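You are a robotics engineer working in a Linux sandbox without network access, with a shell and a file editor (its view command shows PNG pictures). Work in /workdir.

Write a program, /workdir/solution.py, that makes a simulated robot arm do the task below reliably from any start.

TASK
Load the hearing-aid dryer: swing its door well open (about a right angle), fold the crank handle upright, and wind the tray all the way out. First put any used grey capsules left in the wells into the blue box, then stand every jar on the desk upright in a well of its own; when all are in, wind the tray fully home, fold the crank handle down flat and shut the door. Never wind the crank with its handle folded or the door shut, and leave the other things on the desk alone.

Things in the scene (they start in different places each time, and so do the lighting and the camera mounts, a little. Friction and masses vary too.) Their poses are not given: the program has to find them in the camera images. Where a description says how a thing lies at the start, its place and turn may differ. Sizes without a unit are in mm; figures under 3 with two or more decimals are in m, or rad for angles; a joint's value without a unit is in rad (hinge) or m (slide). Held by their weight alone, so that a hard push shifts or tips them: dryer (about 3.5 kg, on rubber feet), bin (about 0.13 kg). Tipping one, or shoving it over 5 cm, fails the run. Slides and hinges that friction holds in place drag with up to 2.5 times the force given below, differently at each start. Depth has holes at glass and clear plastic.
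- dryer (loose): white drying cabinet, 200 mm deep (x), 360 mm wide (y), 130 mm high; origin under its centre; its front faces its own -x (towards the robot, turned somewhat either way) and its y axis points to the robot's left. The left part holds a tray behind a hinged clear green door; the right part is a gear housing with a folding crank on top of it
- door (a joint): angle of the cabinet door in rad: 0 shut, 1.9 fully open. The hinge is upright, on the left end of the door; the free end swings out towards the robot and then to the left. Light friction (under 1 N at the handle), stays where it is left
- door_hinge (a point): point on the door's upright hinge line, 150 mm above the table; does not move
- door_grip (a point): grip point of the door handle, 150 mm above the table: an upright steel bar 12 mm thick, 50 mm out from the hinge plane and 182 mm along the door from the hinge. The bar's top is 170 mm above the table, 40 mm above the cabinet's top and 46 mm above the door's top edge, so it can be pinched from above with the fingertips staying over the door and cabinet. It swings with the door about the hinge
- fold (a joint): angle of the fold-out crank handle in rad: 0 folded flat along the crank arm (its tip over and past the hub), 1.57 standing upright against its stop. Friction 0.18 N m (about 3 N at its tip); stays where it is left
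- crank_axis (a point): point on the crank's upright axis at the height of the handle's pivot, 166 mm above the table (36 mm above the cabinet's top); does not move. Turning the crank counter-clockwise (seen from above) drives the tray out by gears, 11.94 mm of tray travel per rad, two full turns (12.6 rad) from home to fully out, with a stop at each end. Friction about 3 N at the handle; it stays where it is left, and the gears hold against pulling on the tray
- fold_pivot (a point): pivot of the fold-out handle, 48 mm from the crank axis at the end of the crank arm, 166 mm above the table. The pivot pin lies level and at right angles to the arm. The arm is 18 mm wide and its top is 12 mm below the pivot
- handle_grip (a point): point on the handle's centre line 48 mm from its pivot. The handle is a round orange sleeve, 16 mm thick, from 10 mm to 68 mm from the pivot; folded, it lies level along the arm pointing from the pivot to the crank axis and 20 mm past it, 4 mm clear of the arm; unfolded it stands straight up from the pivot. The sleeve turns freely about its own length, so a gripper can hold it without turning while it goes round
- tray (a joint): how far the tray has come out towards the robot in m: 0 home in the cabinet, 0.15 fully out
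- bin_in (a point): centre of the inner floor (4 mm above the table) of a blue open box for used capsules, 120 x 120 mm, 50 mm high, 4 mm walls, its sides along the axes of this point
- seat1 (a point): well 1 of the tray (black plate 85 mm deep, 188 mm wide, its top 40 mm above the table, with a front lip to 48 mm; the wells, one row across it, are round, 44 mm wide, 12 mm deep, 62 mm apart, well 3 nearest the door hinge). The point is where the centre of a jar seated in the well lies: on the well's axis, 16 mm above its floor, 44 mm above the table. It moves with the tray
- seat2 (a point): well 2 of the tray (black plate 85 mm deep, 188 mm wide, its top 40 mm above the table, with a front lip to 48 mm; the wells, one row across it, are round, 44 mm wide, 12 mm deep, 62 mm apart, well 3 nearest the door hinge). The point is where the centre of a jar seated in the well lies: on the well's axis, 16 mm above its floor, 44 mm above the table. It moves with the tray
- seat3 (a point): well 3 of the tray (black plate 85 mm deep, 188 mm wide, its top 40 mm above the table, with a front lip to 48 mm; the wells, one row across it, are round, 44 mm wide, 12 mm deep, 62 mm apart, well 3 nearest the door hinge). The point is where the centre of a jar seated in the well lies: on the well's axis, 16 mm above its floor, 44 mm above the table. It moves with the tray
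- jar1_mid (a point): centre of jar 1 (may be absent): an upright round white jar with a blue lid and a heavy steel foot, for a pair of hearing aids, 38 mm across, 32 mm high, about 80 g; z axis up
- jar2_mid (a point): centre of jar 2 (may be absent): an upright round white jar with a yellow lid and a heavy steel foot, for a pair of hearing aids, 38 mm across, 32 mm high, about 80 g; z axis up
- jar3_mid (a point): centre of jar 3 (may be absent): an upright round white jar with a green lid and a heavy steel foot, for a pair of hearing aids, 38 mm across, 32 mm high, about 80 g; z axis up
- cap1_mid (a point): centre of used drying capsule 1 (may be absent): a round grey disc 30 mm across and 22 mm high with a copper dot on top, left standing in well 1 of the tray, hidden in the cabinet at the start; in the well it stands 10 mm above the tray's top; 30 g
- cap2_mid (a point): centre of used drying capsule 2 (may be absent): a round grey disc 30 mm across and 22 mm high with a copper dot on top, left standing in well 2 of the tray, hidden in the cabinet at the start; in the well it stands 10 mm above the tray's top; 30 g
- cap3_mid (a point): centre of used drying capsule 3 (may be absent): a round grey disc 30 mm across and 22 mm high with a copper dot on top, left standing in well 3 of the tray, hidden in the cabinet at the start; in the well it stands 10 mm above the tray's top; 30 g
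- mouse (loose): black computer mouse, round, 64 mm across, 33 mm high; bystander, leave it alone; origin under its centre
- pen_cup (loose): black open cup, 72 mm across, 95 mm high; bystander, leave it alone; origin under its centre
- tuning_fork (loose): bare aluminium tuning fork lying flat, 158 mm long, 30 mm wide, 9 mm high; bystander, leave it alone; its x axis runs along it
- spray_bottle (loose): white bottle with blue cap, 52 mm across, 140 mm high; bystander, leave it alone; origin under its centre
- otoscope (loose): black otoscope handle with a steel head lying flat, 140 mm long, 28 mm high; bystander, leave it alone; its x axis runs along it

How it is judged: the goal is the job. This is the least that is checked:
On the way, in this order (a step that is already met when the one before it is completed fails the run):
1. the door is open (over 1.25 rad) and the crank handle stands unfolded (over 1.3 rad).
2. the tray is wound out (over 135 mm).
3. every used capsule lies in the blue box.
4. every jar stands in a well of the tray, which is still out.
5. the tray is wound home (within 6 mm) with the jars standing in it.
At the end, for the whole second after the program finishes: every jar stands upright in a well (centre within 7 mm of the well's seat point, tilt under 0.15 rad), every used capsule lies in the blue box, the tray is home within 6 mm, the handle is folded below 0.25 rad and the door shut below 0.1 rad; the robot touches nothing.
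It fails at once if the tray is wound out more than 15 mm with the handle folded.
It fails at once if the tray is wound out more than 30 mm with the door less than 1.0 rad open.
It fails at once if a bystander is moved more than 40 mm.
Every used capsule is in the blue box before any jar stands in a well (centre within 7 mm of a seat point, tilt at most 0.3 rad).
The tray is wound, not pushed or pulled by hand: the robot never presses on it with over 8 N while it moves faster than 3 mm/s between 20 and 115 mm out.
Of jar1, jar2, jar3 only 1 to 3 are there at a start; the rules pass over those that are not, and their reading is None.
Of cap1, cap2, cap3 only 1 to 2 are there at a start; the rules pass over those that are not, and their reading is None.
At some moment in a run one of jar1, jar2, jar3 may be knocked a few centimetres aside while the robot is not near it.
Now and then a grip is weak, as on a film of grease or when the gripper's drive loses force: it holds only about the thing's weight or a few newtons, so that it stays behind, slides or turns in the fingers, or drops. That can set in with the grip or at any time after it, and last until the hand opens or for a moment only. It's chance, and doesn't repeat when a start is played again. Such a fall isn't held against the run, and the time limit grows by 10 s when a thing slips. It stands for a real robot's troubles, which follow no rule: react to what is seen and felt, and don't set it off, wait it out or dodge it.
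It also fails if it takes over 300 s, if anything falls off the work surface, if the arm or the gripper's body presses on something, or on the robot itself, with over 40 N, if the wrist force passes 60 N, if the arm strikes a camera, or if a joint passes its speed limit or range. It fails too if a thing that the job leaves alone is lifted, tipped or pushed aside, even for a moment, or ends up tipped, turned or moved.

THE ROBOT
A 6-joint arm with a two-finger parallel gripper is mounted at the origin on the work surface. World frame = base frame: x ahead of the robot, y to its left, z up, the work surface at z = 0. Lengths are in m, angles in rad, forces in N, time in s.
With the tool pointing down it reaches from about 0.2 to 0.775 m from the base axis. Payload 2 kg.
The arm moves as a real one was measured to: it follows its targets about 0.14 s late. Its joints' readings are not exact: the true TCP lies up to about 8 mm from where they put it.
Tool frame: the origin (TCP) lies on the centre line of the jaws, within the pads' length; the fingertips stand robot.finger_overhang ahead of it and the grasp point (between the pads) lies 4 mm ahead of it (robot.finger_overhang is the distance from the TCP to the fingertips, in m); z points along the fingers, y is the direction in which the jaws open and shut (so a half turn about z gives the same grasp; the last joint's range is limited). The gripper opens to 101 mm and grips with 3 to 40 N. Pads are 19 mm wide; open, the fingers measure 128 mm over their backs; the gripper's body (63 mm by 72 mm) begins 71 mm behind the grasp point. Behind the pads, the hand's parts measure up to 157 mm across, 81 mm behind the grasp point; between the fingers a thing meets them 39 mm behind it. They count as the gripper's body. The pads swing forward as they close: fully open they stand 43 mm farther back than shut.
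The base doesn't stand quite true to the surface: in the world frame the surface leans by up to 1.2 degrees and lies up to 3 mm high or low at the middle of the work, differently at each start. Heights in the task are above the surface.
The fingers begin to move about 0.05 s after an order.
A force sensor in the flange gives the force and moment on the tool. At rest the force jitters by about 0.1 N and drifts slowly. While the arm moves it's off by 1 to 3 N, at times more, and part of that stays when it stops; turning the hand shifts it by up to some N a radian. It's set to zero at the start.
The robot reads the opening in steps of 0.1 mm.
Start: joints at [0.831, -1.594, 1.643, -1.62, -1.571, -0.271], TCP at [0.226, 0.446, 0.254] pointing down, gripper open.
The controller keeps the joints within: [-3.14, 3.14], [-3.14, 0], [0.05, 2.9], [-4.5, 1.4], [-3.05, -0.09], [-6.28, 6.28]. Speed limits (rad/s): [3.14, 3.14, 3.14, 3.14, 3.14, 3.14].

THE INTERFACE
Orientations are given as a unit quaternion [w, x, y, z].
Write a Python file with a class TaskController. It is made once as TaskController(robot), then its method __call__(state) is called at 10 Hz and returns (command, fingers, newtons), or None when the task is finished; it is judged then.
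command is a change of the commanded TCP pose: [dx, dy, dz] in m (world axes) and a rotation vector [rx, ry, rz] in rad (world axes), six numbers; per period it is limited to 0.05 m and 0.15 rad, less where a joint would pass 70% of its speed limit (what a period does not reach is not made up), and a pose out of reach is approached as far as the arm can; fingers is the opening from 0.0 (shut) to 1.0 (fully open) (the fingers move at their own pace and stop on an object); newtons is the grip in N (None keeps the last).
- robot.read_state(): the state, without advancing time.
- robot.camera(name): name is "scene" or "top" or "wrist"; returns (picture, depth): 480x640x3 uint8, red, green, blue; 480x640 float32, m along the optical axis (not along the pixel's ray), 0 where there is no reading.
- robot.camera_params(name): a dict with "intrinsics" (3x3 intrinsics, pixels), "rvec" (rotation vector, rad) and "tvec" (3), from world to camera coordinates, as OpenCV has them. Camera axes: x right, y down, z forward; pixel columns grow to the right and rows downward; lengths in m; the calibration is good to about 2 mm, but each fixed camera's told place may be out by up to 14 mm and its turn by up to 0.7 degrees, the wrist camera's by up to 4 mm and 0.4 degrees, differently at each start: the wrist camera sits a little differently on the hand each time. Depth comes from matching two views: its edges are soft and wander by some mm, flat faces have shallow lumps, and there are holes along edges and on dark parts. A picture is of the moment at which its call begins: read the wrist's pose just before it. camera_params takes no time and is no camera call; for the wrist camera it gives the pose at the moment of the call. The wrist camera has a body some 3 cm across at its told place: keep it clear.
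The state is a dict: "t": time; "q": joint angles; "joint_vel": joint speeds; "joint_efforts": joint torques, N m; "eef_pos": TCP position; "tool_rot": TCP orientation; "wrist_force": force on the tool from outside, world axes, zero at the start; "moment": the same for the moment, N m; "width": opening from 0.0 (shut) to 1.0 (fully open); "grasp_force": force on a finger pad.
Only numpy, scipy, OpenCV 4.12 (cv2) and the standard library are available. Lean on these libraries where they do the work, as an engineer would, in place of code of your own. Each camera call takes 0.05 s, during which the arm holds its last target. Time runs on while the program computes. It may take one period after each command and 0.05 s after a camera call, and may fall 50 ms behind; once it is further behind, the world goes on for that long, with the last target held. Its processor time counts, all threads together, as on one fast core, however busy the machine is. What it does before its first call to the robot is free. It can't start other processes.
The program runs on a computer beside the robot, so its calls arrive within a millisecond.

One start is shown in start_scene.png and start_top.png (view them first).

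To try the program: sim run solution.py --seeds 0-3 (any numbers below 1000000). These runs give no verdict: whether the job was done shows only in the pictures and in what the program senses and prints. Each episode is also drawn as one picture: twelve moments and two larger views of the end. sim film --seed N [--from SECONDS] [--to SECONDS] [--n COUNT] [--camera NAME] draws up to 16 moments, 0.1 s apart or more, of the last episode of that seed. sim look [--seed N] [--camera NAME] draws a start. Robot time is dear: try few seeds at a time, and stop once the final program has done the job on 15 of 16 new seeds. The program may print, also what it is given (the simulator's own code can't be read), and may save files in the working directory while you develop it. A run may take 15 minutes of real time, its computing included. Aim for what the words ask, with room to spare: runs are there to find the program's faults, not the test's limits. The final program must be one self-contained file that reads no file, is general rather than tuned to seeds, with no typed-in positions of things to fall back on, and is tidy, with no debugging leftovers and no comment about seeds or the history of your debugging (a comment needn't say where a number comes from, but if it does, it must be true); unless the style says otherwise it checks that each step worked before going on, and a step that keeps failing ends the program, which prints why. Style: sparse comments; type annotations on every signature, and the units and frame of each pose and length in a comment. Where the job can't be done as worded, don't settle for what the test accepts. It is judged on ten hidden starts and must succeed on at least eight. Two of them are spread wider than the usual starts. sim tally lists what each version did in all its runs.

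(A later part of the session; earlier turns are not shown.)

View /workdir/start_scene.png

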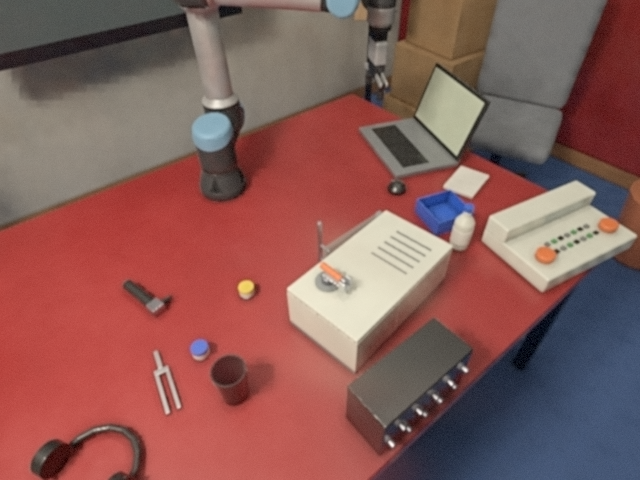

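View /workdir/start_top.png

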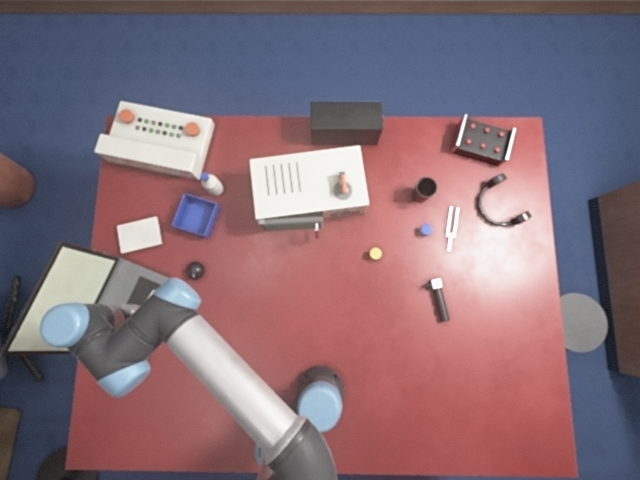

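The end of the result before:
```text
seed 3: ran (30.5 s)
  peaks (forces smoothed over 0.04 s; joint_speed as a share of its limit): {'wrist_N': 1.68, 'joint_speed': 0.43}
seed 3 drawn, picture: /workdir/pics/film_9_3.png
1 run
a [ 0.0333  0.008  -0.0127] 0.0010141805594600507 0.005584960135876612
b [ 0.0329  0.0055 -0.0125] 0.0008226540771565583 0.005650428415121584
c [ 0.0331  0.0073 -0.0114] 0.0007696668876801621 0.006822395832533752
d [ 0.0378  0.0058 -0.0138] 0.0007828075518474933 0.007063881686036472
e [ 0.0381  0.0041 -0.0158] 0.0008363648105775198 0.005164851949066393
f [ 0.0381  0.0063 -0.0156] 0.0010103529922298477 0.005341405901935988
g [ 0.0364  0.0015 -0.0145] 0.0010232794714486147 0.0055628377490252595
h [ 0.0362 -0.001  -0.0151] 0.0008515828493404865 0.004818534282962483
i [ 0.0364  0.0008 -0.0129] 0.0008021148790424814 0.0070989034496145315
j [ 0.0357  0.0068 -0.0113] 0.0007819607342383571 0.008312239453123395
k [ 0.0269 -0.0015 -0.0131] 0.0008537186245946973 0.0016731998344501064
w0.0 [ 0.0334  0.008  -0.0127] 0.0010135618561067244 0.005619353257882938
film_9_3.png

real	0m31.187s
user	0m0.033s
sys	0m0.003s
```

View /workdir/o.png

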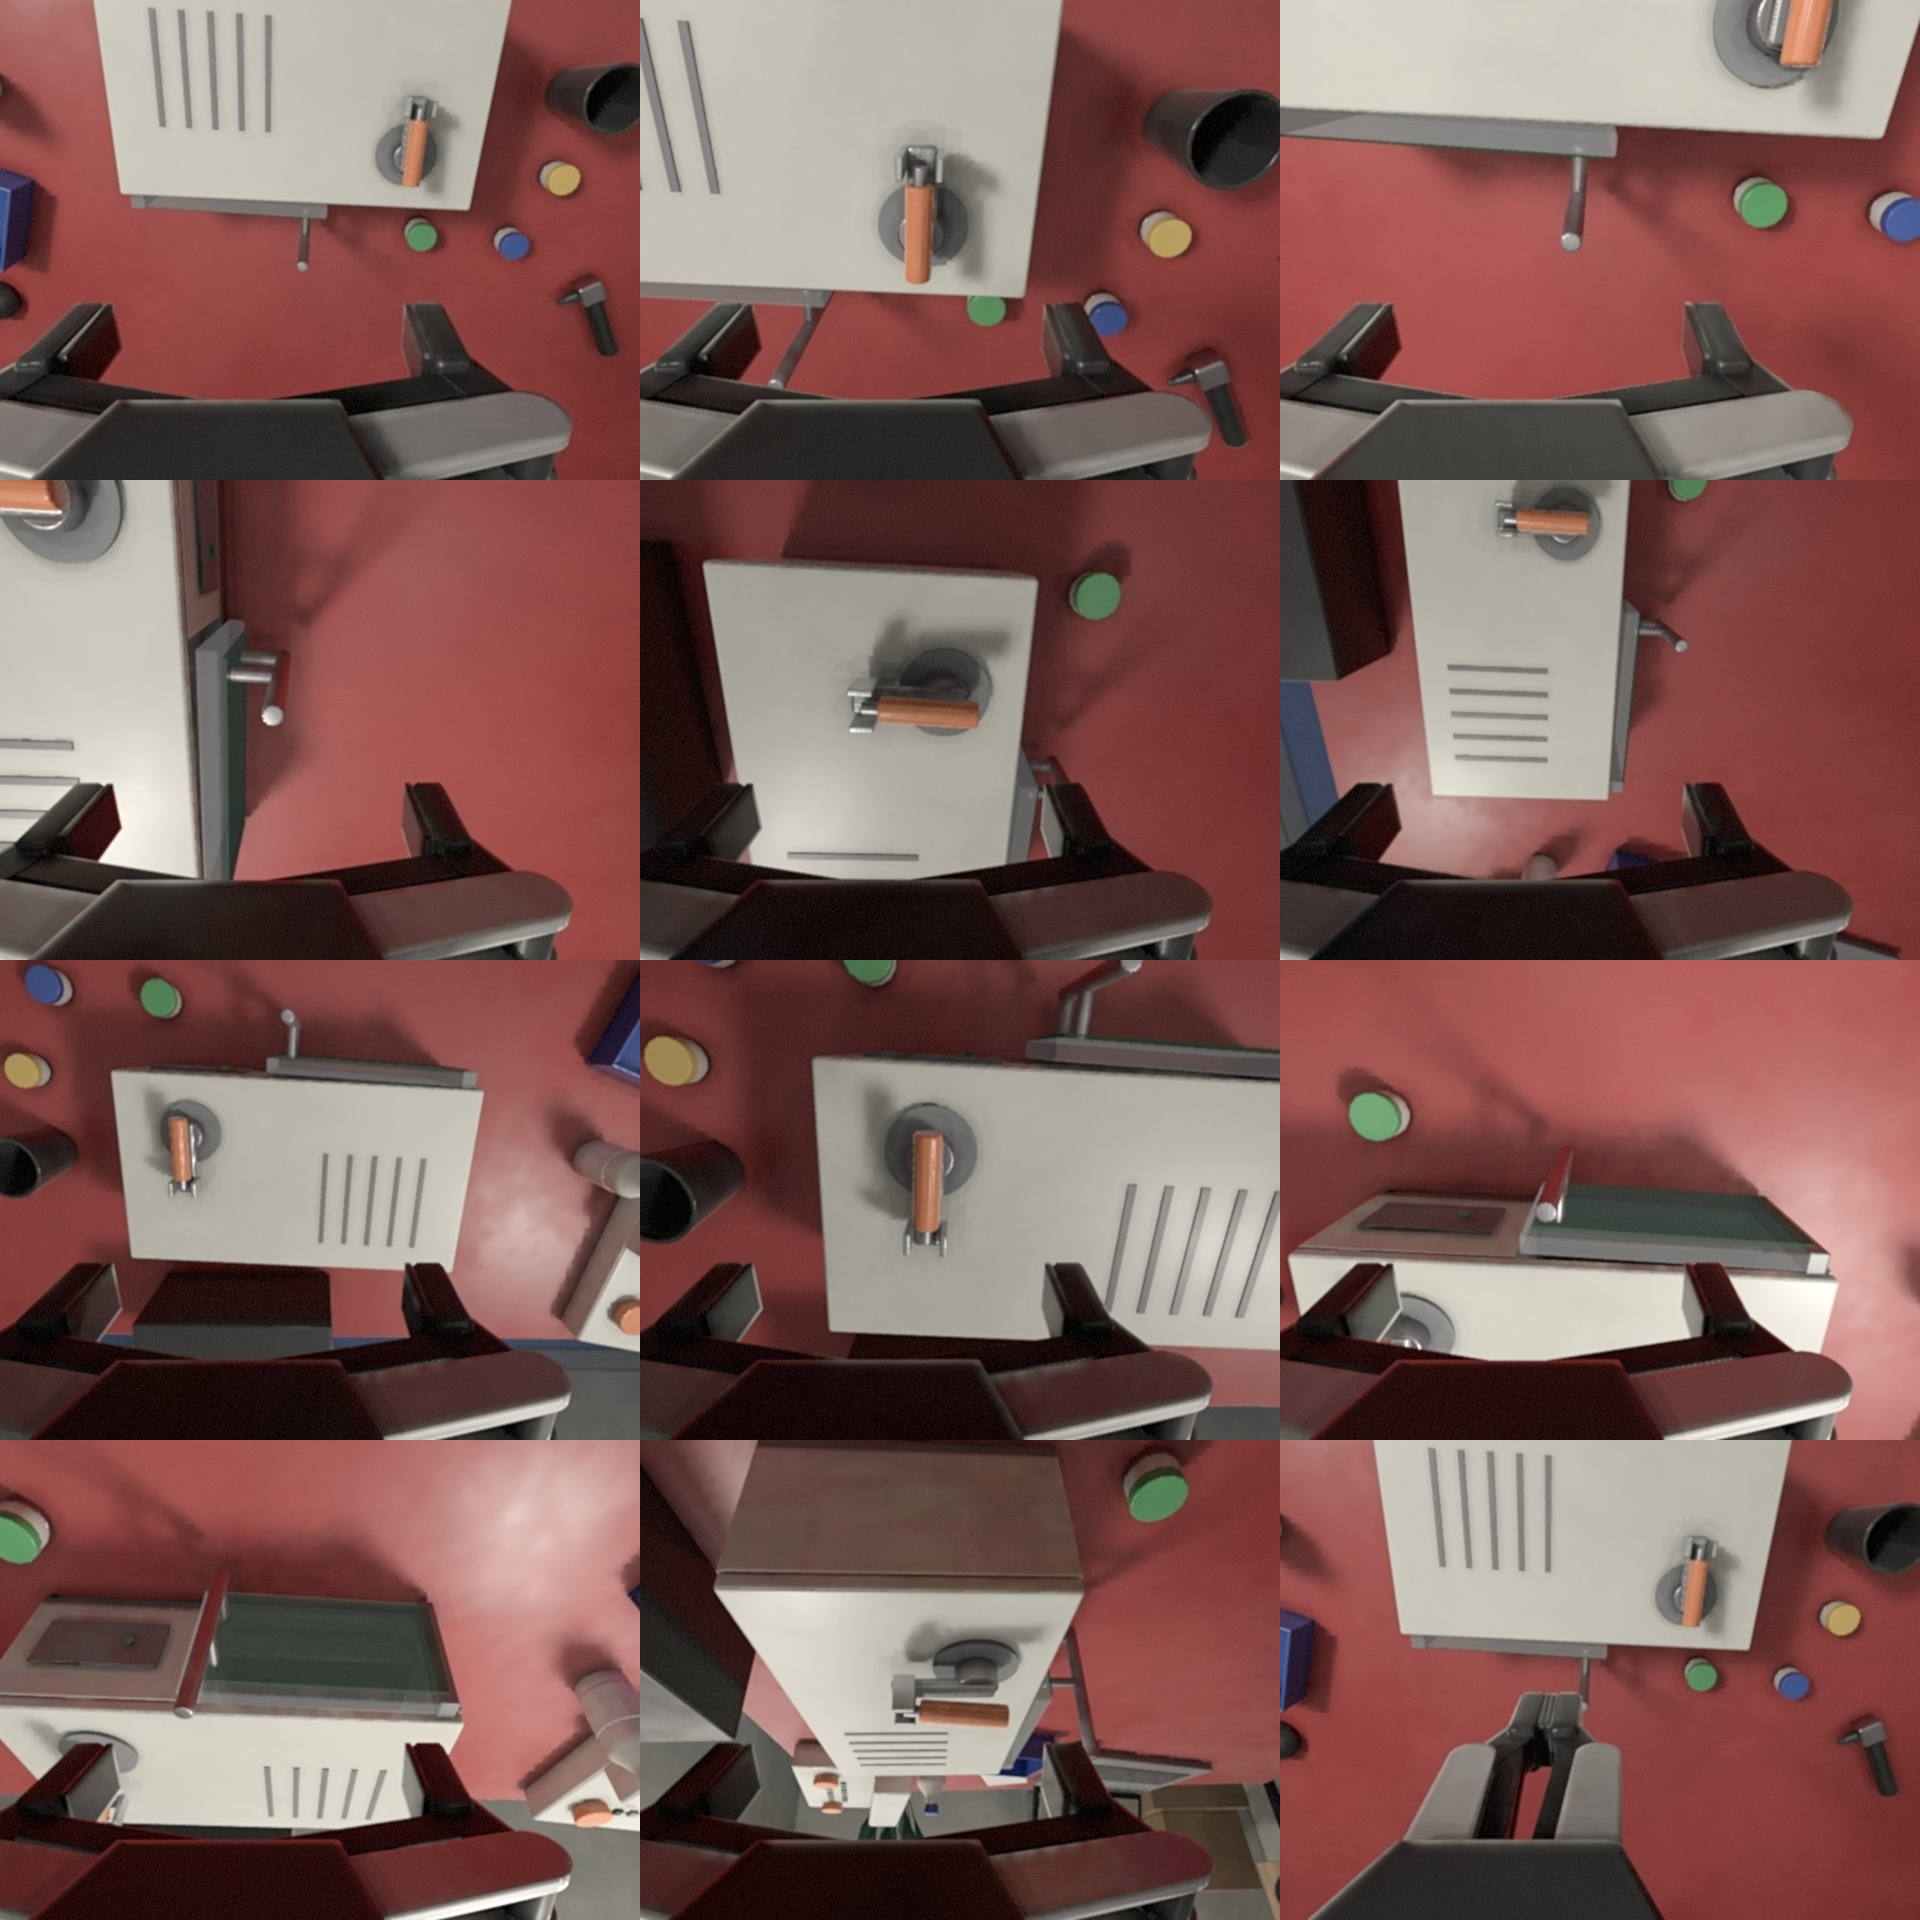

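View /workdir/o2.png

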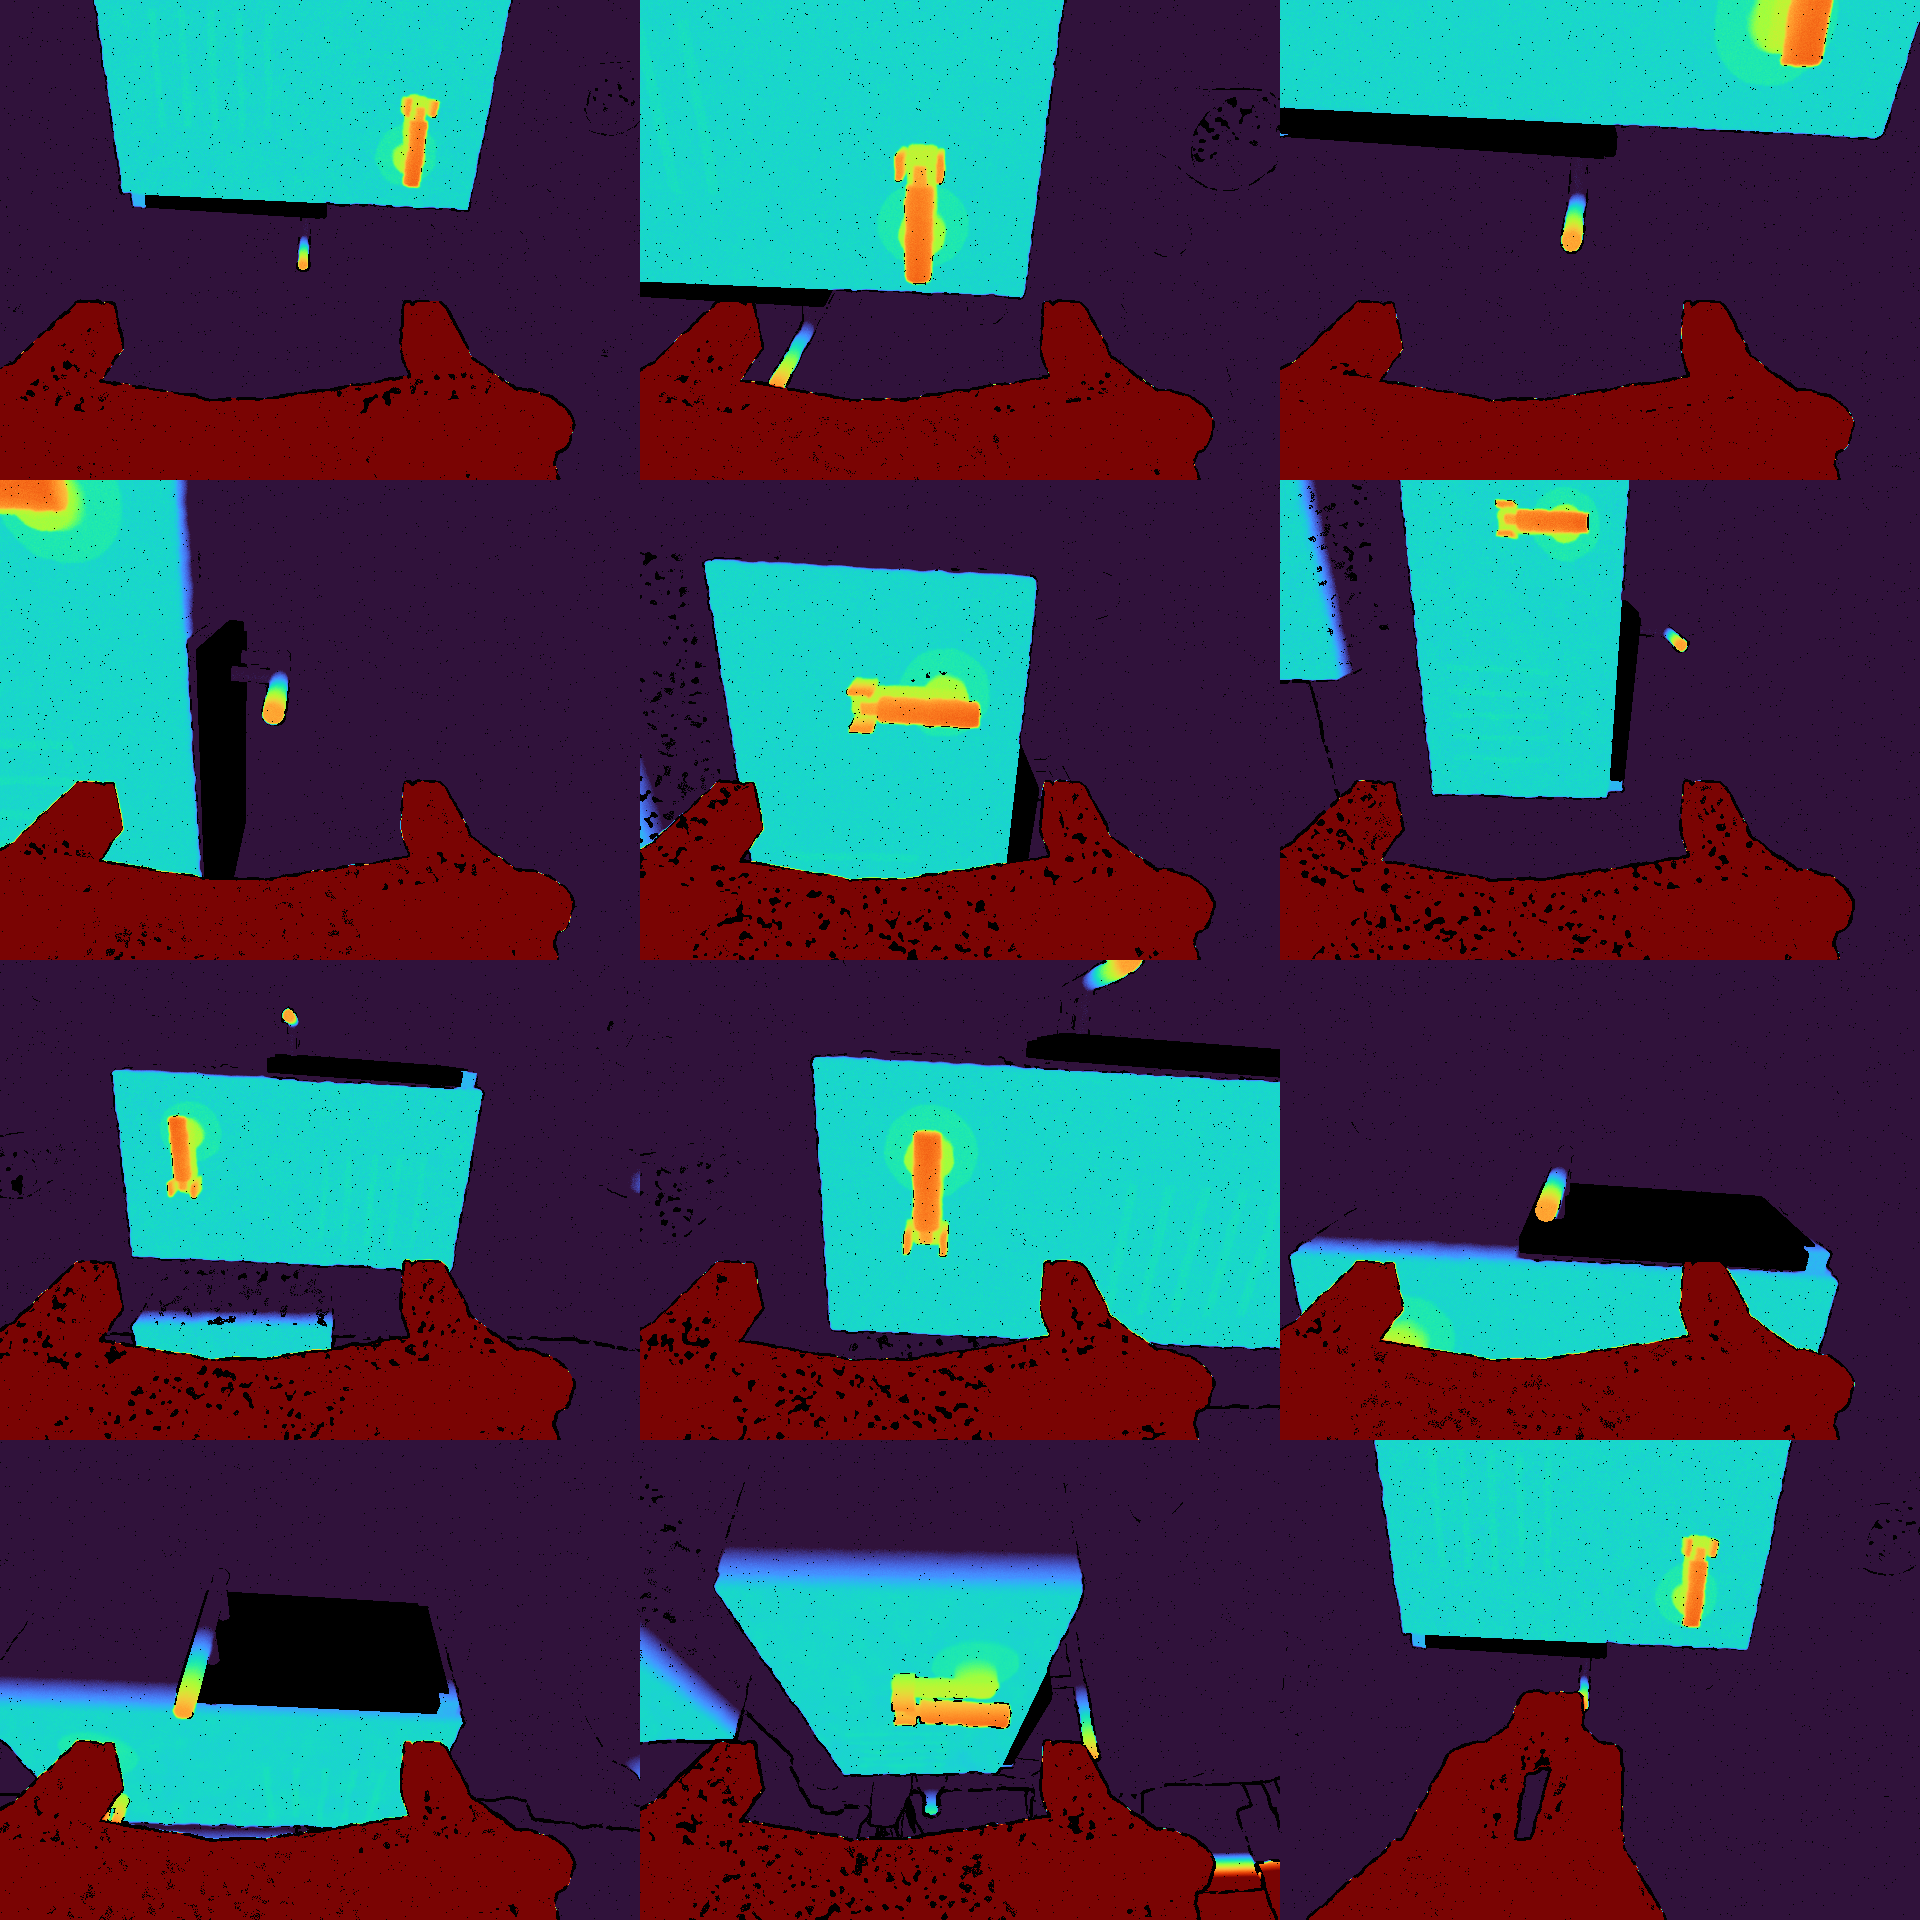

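```bash
cd /workdir; cat > v4.py <<'E'
from lib import *
V,L=pickle.load(open('data/p1.pkl','rb'))
tiles=[]
for k in ['a']+[f'w{w}' for w in (0.8,0.6,0.5,0.4,0.3,0.15,0.0)]:
    v,st=V[k,'wrist']; W=cloud(v); T=R.from_quat(st['tool_rot'],scalar_first=True).as_matrix()
    P=(W-st['eef_pos'])@T; m=P[...,2]<0.04; Q=P[m]; C=v[0][0][m]
    tip=np.percentile(Q[:,2],99.8); t=Q[(Q[:,2]>tip-0.016)&(Q[:,2]<tip-0.003)]
    print(k,round(st['width'],3),'tip',round(tip,4),'x',np.percentile(t[:,0],[5,50,75,95]),'y',np.percentile(t[:,1],[1,99]), t[t[:,1]<0,1].max(),t[t[:,1]>0,1].min())
    im=np.full((480,640,3),255,np.uint8)
    for g in range(-80,81,10): cv2.line(im,(320+g*4,0),(320+g*4,480),(200,200,200) if g else (0,0,255)); cv2.line(im,(0,360+g*4),(640,360+g*4),(200,200,200) if g else (0,0,255))
    u=(320+Q[:,1]*4000).astype(int).clip(0,639); vv=(360+Q[:,2]*4000).astype(int).clip(0,479)
    cc=col(Q[:,0][None],-0.02,0.03)[0]
    for du in (0,1):
      for dv in (0,1): im[(vv+dv).clip(0,479),(u+du).clip(0,639)]=cc
    tiles.append(im)
tiles.append(cv2.resize(V['w0.0','wrist'][0][0][0][230:350,190:350,::-1],(640,480),interpolation=cv2.INTER_CUBIC))
cv2.imwrite('o.png',np.vstack([np.hstack(tiles[i:i+3]) for i in (0,3,6)]))
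for st,p,q,w in L[:50]: print(round(st['t'],2),p,st['eef_pos']-p,st['wrist_force'],w,round(st['width'],3),round(st['grasp_force'],1))
for st,p,q,w in L[50::8]: print(round(st['t'],2),p,st['eef_pos']-p,st['wrist_force'],w,round(st['width'],3),round(st['grasp_force'],1))
# ortho of cabinet top
tiles=[]
for k in 'gaeb':
    v,st=V[k,'wrist']; W=cloud(v); c,s=plane(W.reshape(-1,3)); h=W[...,2]-W[...,:2]@c[:2]-c[2]
    n=np.r_[-c[:2],1]; n/=np.linalg.norm(n); A=R.align_vectors([n],[[0,0,1]])[0].as_matrix(); o=np.array([0,0,c[2]])
    P=(W-o)@A
    m=((abs(P[...,2]-0.13)<0.003)&(v[0][0].min(2)>110)).astype(np.uint8)
    _,l,stt,_=cv2.connectedComponentsWithStats(m); j=1+np.argmax(stt[1:,4]); rc=cv2.minAreaRect(P[l==j][:,:2].astype(np.float32)); print(k,rc,np.median(P[l==j][:,2]))
    if k=='g': cen=np.array(rc[0]); yaw=np.radians((rc[2]+45)%90-45)
    Rz=R.from_euler('z',yaw).as_matrix()
    X,Y=np.meshgrid(np.arange(120,-180,-0.5),np.arange(200,-200,-0.5),indexing='ij')
    G=(np.dstack([X,Y,X*0+130])/1000@Rz.T+np.r_[cen,0])@A.T+o
    p=v[1]; uv=cv2.projectPoints(G.reshape(-1,3),np.array(p['rvec']),np.array(p['tvec']),np.array(p['intrinsics']),None)[0].reshape(*X.shape,2).astype(np.float32)
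    im=cv2.remap(v[0][0][...,::-1].copy(),uv,None,cv2.INTER_CUBIC)
    for g in range(0,800,40): im[::4,g]=(255,0,0)
    for g in range(0,600,40): im[g,::4]=(255,0,0)
    tiles.append(im)
    Dd=(P-np.r_[cen,0])@Rz
    b=Dd[(abs(Dd[...,2]-0.168)<0.005)&(Dd[...,0]<-0.12)&(Dd[...,0]>-0.2)]
    if len(b): print(' bar',b.mean(0),len(b))
    hsv=cv2.cvtColor(v[0][0],cv2.COLOR_RGB2HSV); s=Dd[(hsv[...,1]>90)&(abs(Dd[...,2]-0.17)<0.01)&(Dd[...,0]>-.1)&(hsv[...,0]>4)&(hsv[...,0]<20)]
    print(' sleeve',np.percentile(s,[1,50,99],axis=0).T)
    b=Dd[(abs(Dd[...,2]-0.124)<0.003)&(Dd[...,0]<-0.103)&(Dd[...,1]>0.14)]
    if len(b): print(' post',np.percentile(b,[1,50,99],axis=0).T)
cv2.imwrite('o2.png',np.vstack([np.hstack(tiles[i:i+2]) for i in (0,2)]))
E
python3 v4.py
```

View /workdir/o.png

View /workdir/o2.png

```text
a 1.001 tip -0.011 x [-0.0245  0.0005  0.0066  0.0094] y [-0.0946  0.0921] -0.013373808660804481 0.05030024694969686
w0.8 0.8 tip 0.0082 x [-0.0261  0.0025  0.0089  0.011 ] y [-0.1081  0.0879] -0.02552583248617794 0.010998785044035937
w0.6 0.6 tip 0.0177 x [-0.0341  0.0051  0.0094  0.011 ] y [-0.0689  0.0705] -0.03099294295112533 0.004460018987235
w0.5 0.5 tip 0.0241 x [-0.0589 -0.0022  0.0067  0.0097] y [-0.1021  0.0695] -0.026360967877928087 0.007091861580728771
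w0.4 0.4 tip 0.0162 x [-0.0103  0.0108  0.0116  0.0121] y [-0.0576  0.0331] -0.02058003263246503 0.00017062719537788143
w0.3 0.299 tip 0.0227 x [-0.0163  0.01    0.0111  0.012 ] y [-0.0909  0.0509] -0.01551064186619588 0.01321396543955449
w0.15 0.15 tip 0.022 x [-0.018   0.0106  0.0117  0.0122] y [-0.0273  0.0408] -0.007002608876354052 0.004351624389648069
w0.0 -0.0 tip 0.017 x [0.006  0.0115 0.0119 0.0124] y [-0.0208  0.016 ] -7.054700739754207e-06 2.789559990666299e-05
0.0 [0.2259 0.4461 0.254 ] [0. 0. 0.] [0. 0. 0.] 1.0 1.001 0.0
0.2 [0.2269 0.4448 0.2544] [-0.0009  0.0011 -0.0004] [-0.0583 -0.0667  0.3356] 1.0 1.001 0.0
0.3 [0.23   0.4412 0.2556] [-0.003   0.0036 -0.0012] [-0.4898  0.6079 -0.6132] 1.0 1.001 0.0
0.4 [0.2351 0.4351 0.2576] [-0.0056  0.0066 -0.0022] [-0.4662  0.3396 -0.5157] 1.0 1.001 0.0
0.5 [0.2421 0.4268 0.2603] [-0.0081  0.0097 -0.0032] [-0.9453 -0.7366 -0.1841] 1.0 1.001 0.0
0.6 [0.251  0.4162 0.2638] [-0.0106  0.0127 -0.0042] [-0.7264  1.0467 -0.0863] 1.0 1.001 0.0
0.7 [0.2616 0.4035 0.2679] [-0.0129  0.0156 -0.0051] [-0.0439  0.6358 -0.1487] 1.0 1.001 0.0
0.8 [0.2739 0.3888 0.2727] [-0.0151  0.0183 -0.0059] [-0.5183  0.6905 -1.5641] 1.0 1.001 0.0
0.9 [0.2878 0.3723 0.2781] [-0.0171  0.0208 -0.0068] [ 0.0363  1.4715 -1.1125] 1.0 1.001 0.0
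1.0 [0.303  0.3541 0.2841] [-0.0189  0.0231 -0.0075] [-0.4154  0.612  -0.8127] 1.0 1.001 0.0
1.1 [0.3194 0.3345 0.2905] [-0.0205  0.0252 -0.0081] [ 0.3873  0.4458 -0.8884] 1.0 1.001 0.0
1.2 [0.3369 0.3137 0.2973] [-0.0219  0.027  -0.0087] [-0.3107 -0.1634 -0.9495] 1.0 1.001 0.0
1.3 [0.3551 0.2919 0.3044] [-0.0231  0.0285 -0.0092] [-0.2487 -0.507  -0.4476] 1.0 1.001 0.0
1.4 [0.3741 0.2694 0.3118] [-0.024   0.0297 -0.0095] [ 0.0837 -0.5634 -0.7915] 1.0 1.001 0.0
1.5 [0.3934 0.2463 0.3194] [-0.0247  0.0306 -0.0098] [-0.9559 -0.1287 -1.6111] 1.0 1.001 0.0
1.6 [0.4129 0.223  0.327 ] [-0.0251  0.0311 -0.01  ] [-0.6358 -1.2106  1.4308] 1.0 1.001 0.0
1.7 [0.4325 0.1997 0.3346] [-0.0252  0.0313 -0.01  ] [ 0.657  -0.1955  1.2027] 1.0 1.001 0.0
1.8 [0.4518 0.1767 0.3422] [-0.0251  0.0311 -0.0099] [ 0.3477 -0.9425 -0.5127] 1.0 1.001 0.0
1.9 [0.4708 0.1541 0.3496] [-0.0246  0.0306 -0.0097] [ 0.1921 -1.4724 -1.7763] 1.0 1.001 0.0
2.0 [0.489  0.1323 0.3567] [-0.024   0.0298 -0.0094] [-0.3738 -0.1184  0.6086] 1.0 1.001 0.0
2.1 [0.5065 0.1115 0.3635] [-0.023   0.0285 -0.009 ] [-1.2333 -0.8904  0.1051] 1.0 1.001 0.0
2.2 [0.5229 0.0919 0.3699] [-0.0218  0.027  -0.0085] [ 0.1326 -0.1111 -0.5371] 1.0 1.001 0.0
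2.3 [0.5381 0.0738 0.3758] [-0.0204  0.0252 -0.0079] [ 1.5549 -1.2247 -0.4542] 1.0 1.001 0.0
2.4 [0.552  0.0573 0.3812] [-0.0187  0.0231 -0.0072] [ 0.0536 -1.429   1.5649] 1.0 1.001 0.0
2.5 [0.5643 0.0426 0.3861] [-0.0168  0.0207 -0.0065] [ 0.0391 -1.8333 -0.4073] 1.0 1.001 0.0
2.6 [0.5749 0.0299 0.3902] [-0.0148  0.0181 -0.0057] [ 0.4061 -0.8404 -1.3158] 1.0 1.001 0.0
2.7 [0.5838 0.0193 0.3937] [-0.0125  0.0153 -0.0049] [ 0.6994 -0.72   -1.5793] 1.0 1.001 0.0
2.8 [0.5908 0.0109 0.3964] [-0.0102  0.0124 -0.004 ] [ 0.4057 -1.7917 -0.778 ] 1.0 1.001 0.0
2.9 [0.5959 0.0049 0.3984] [-0.0077  0.0093 -0.0031] [-0.118  -1.0521 -1.1033] 1.0 1.001 0.0
3.0 [0.599  0.0012 0.3996] [-0.0051  0.0062 -0.0021] [-0.1382 -1.3008 -0.6298] 1.0 1.001 0.0
3.1 [0.6 0.  0.4] [-0.0025  0.003  -0.001 ] [-0.5563 -1.5305 -0.4306] 1.0 1.001 0.0
3.2 [0.6 0.  0.4] [-0.0007  0.0008 -0.0004] [ 0.3256 -1.0705 -0.367 ] 1.0 1.001 0.0
3.3 [0.6 0.  0.4] [-0.0002  0.0002 -0.0001] [ 0.1928 -1.1786 -0.4635] 1.0 1.001 0.0
3.4 [0.6 0.  0.4] [-0.  0. -0.] [ 0.0468 -1.1173 -0.6098] 1.0 1.001 0.0
3.5 [0.6 0.  0.4] [-0.  0. -0.] [-0.1328 -1.045  -0.5809] 1.0 1.001 0.0
3.6 [0.6 0.  0.4] [-0.  0. -0.] [-0.3046 -1.0389 -0.505 ] 1.0 1.001 0.0
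3.7 [0.6 0.  0.4] [-0.  0.  0.] [-0.2045 -1.0671 -0.4874] 1.0 1.001 0.0
3.95 [0.6 0.  0.4] [-0.  0.  0.] [ 0.202  -1.094  -0.5396] 0.8 0.974 0.0
4.05 [0.6 0.  0.4] [-0.  0. -0.] [-0.2237 -0.9874 -0.3028] 0.8 0.894 0.0
4.15 [0.6 0.  0.4] [-0.  0. -0.] [ 0.1197 -1.0467 -0.6366] 0.8 0.802 0.0
4.25 [0.6 0.  0.4] [-0.  0.  0.] [-0.1883 -0.6416 -0.5341] 0.8 0.8 0.0
4.35 [0.6 0.  0.4] [-0.  0.  0.] [-0.3369 -0.9243 -0.5868] 0.8 0.8 0.0
4.45 [0.6 0.  0.4] [-0.  0.  0.] [-0.0228 -1.0828 -0.3997] 0.8 0.8 0.0
4.55 [0.6 0.  0.4] [-0. -0.  0.] [-0.044  -1.0186 -0.4229] 0.8 0.8 0.0
4.65 [0.6 0.  0.4] [-0.  0.  0.] [-0.0659 -0.9584 -0.3482] 0.8 0.8 0.0
4.8 [0.6 0.  0.4] [0. 0. 0.] [-0.089  -1.0998 -0.8781] 0.6 0.75 0.0
4.9 [0.6 0.  0.4] [-0.  0. -0.] [-0.2753 -1.0912 -0.6362] 0.6 0.624 0.0
5.0 [0.6 0.  0.4] [ 0. -0. -0.] [-0.2642 -0.9075 -0.679 ] 0.6 0.6 0.0
5.1 [0.6 0.  0.4] [-0. -0.  0.] [-0.0254 -0.9372 -0.3107] 0.6 0.6 0.0
5.2 [0.6 0.  0.4] [-0.  0. -0.] [-0.0582 -1.0654 -0.5788] 0.6 0.6 0.0
5.3 [0.6 0.  0.4] [-0.  0.  0.] [-0.3    -1.     -0.4777] 0.6 0.6 0.0
6.15 [0.6 0.  0.4] [ 0.  0. -0.] [-0.0709 -0.7939 -0.5735] 0.5 0.5 0.0
7.0 [0.6 0.  0.4] [-0. -0.  0.] [ 0.1146 -0.9968 -0.2822] 0.4 0.4 0.0
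7.85 [0.6 0.  0.4] [-0.  0.  0.] [ 0.0535 -0.8351 -0.4061] 0.3 0.299 0.0
8.7 [0.6 0.  0.4] [ 0.  0. -0.] [-0.1619 -0.9538 -0.4522] 0.15 0.15 0.0
9.55 [0.6 0.  0.4] [ 0. -0.  0.] [-0.2781 -0.8783 -0.33  ] 0.0 -0.0 0.0
10.4 [ 0.615  -0.0825  0.2875] [-0.0036  0.0239  0.0328] [-0.0294 -0.0992 -0.4483] 1.0 0.68 0.0
11.2 [ 0.62 -0.11  0.25] [-0.  0.  0.] [ 0.184  -0.7607  0.0199] 1.0 0.999 0.0
12.05 [ 0.5046 -0.0042  0.2211] [ 0.0206 -0.0183  0.0056] [-0.141  -1.246  -0.9376] 1.0 0.999 0.0
12.9 [0.5  0.   0.22] [-0. -0.  0.] [ 0.4848 -1.0591 -0.5055] 1.0 0.999 0.0
13.7 [0.5  0.   0.22] [-0. -0.  0.] [-0.2989 -1.8033 -0.2964] 1.0 0.999 0.0
14.5 [0.5  0.   0.22] [-0. -0.  0.] [-0.7715 -1.5154 -0.3693] 1.0 0.999 0.0
15.3 [0.5  0.   0.22] [-0. -0. -0.] [-0.9075 -2.0472 -0.2003] 1.0 0.999 0.0
16.15 [ 0.62 -0.11  0.25] [-0.0104  0.0097 -0.0026] [-0.4136 -2.2244 -0.4587] 1.0 0.999 0.0
17.0 [ 0.6177 -0.0971  0.2675] [ 0.0016 -0.0095 -0.0132] [-0.7671 -2.451  -1.2215] 1.0 0.999 0.0
17.8 [0.6 0.  0.4] [ 0.0007 -0.0023 -0.0029] [-0.8463 -1.233   0.6593] 1.0 0.999 0.0
18.65 [0.6 0.  0.4] [-0.  0.  0.] [-0.815  -1.5682 -0.6047] 1.0 0.999 0.0
19.45 [0.6 0.  0.4] [-0.  0.  0.] [-1.8867 -1.369  -0.6242] 1.0 0.999 0.0
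20.25 [0.6 0.  0.4] [-0.  0.  0.] [-1.6684 -1.1327 -0.7263] 1.0 0.999 0.0
21.1 [ 0.6023 -0.0129  0.3825] [-0.0016  0.0095  0.0131] [-2.1893  0.2208  1.1359] 1.0 0.999 0.0
21.9 [ 0.62 -0.11  0.25] [-0.0005  0.0023  0.0029] [-1.2891 -0.5041 -1.1577] 1.0 0.999 0.0
22.75 [ 0.583  -0.076   0.2407] [ 0.0219 -0.02    0.0054] [ 0.7486 -0.9482  0.0907] 1.0 0.999 0.0
23.55 [0.5  0.   0.22] [ 0.0002 -0.0001  0.0001] [-1.0252 -0.4638 -0.3029] 1.0 0.999 0.0
24.4 [0.4533 0.0467 0.22  ] [ 0.0138 -0.0136  0.0004] [-2.6442 -0.5089 -0.378 ] 1.0 0.999 0.0
25.25 [0.4509 0.049  0.2205] [-0.0008  0.0009 -0.0005] [-1.028  -0.316  -1.0951] 1.0 0.999 0.0
26.05 [ 0.5133 -0.0175  0.2537] [-0.0146  0.0157 -0.0076] [-1.3499 -0.9807 -2.0075] 1.0 0.999 0.0
26.85 [ 0.5918 -0.1013  0.2956] [-0.0088  0.0094 -0.0047] [-0.4487 -1.5137 -0.5893] 1.0 0.999 0.0
27.65 [ 0.6  -0.11  0.3 ] [-0.  0. -0.] [-1.5116 -1.9086 -0.7497] 1.0 0.999 0.0
28.45 [ 0.6385 -0.1966  0.223 ] [-0.007   0.0157  0.0128] [-0.1468 -1.6184 -1.5979] 1.0 0.999 0.0
g ((0.6626055836677551, -0.004943430423736572), (0.35774630308151245, 0.19874662160873413), 87.02700805664062) 0.1302659838198862
 bar [-0.1532 -0.0079  0.1691] 111
 sleeve [[-0.0641 -0.0377 -0.0074]
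 [-0.1149 -0.1029 -0.097 ]
 [ 0.1623  0.175   0.1787]]
 post [[-0.1159 -0.1094 -0.1032]
 [ 0.1578  0.1639  0.1713]
 [ 0.1212  0.1241  0.1262]]
a ((0.6602867245674133, -0.0006879568099975586), (0.35796087980270386, 0.1912526935338974), 87.15580749511719) 0.1303500104888127
 bar [-0.1494 -0.0052  0.1682] 82
 sleeve [[-0.0628 -0.0331 -0.006 ]
 [-0.1094 -0.0993 -0.0937]
 [ 0.161   0.1748  0.1787]]
 post [[-0.1132 -0.1074 -0.1034]
 [ 0.1626  0.168   0.1757]
 [ 0.1213  0.1238  0.1254]]
e ((0.6620252132415771, -0.06883195787668228), (0.229984313249588, 0.19864189624786377), 87.2158432006836) 0.13020948003125668
 bar [-0.1704 -0.0119  0.1729] 1
 sleeve [[-0.0603 -0.0329 -0.0047]
 [-0.1129 -0.108  -0.0966]
 [ 0.1638  0.175   0.1787]]
b ((0.6579426527023315, -0.04395049810409546), (0.27609097957611084, 0.19004319608211517), 87.1916732788086) 0.1302980053256262
 bar [-0.1473 -0.0107  0.1674] 161
 sleeve [[-0.0621 -0.0304 -0.0048]
 [-0.1101 -0.1033 -0.0957]
 [ 0.1665  0.1752  0.1785]]
```

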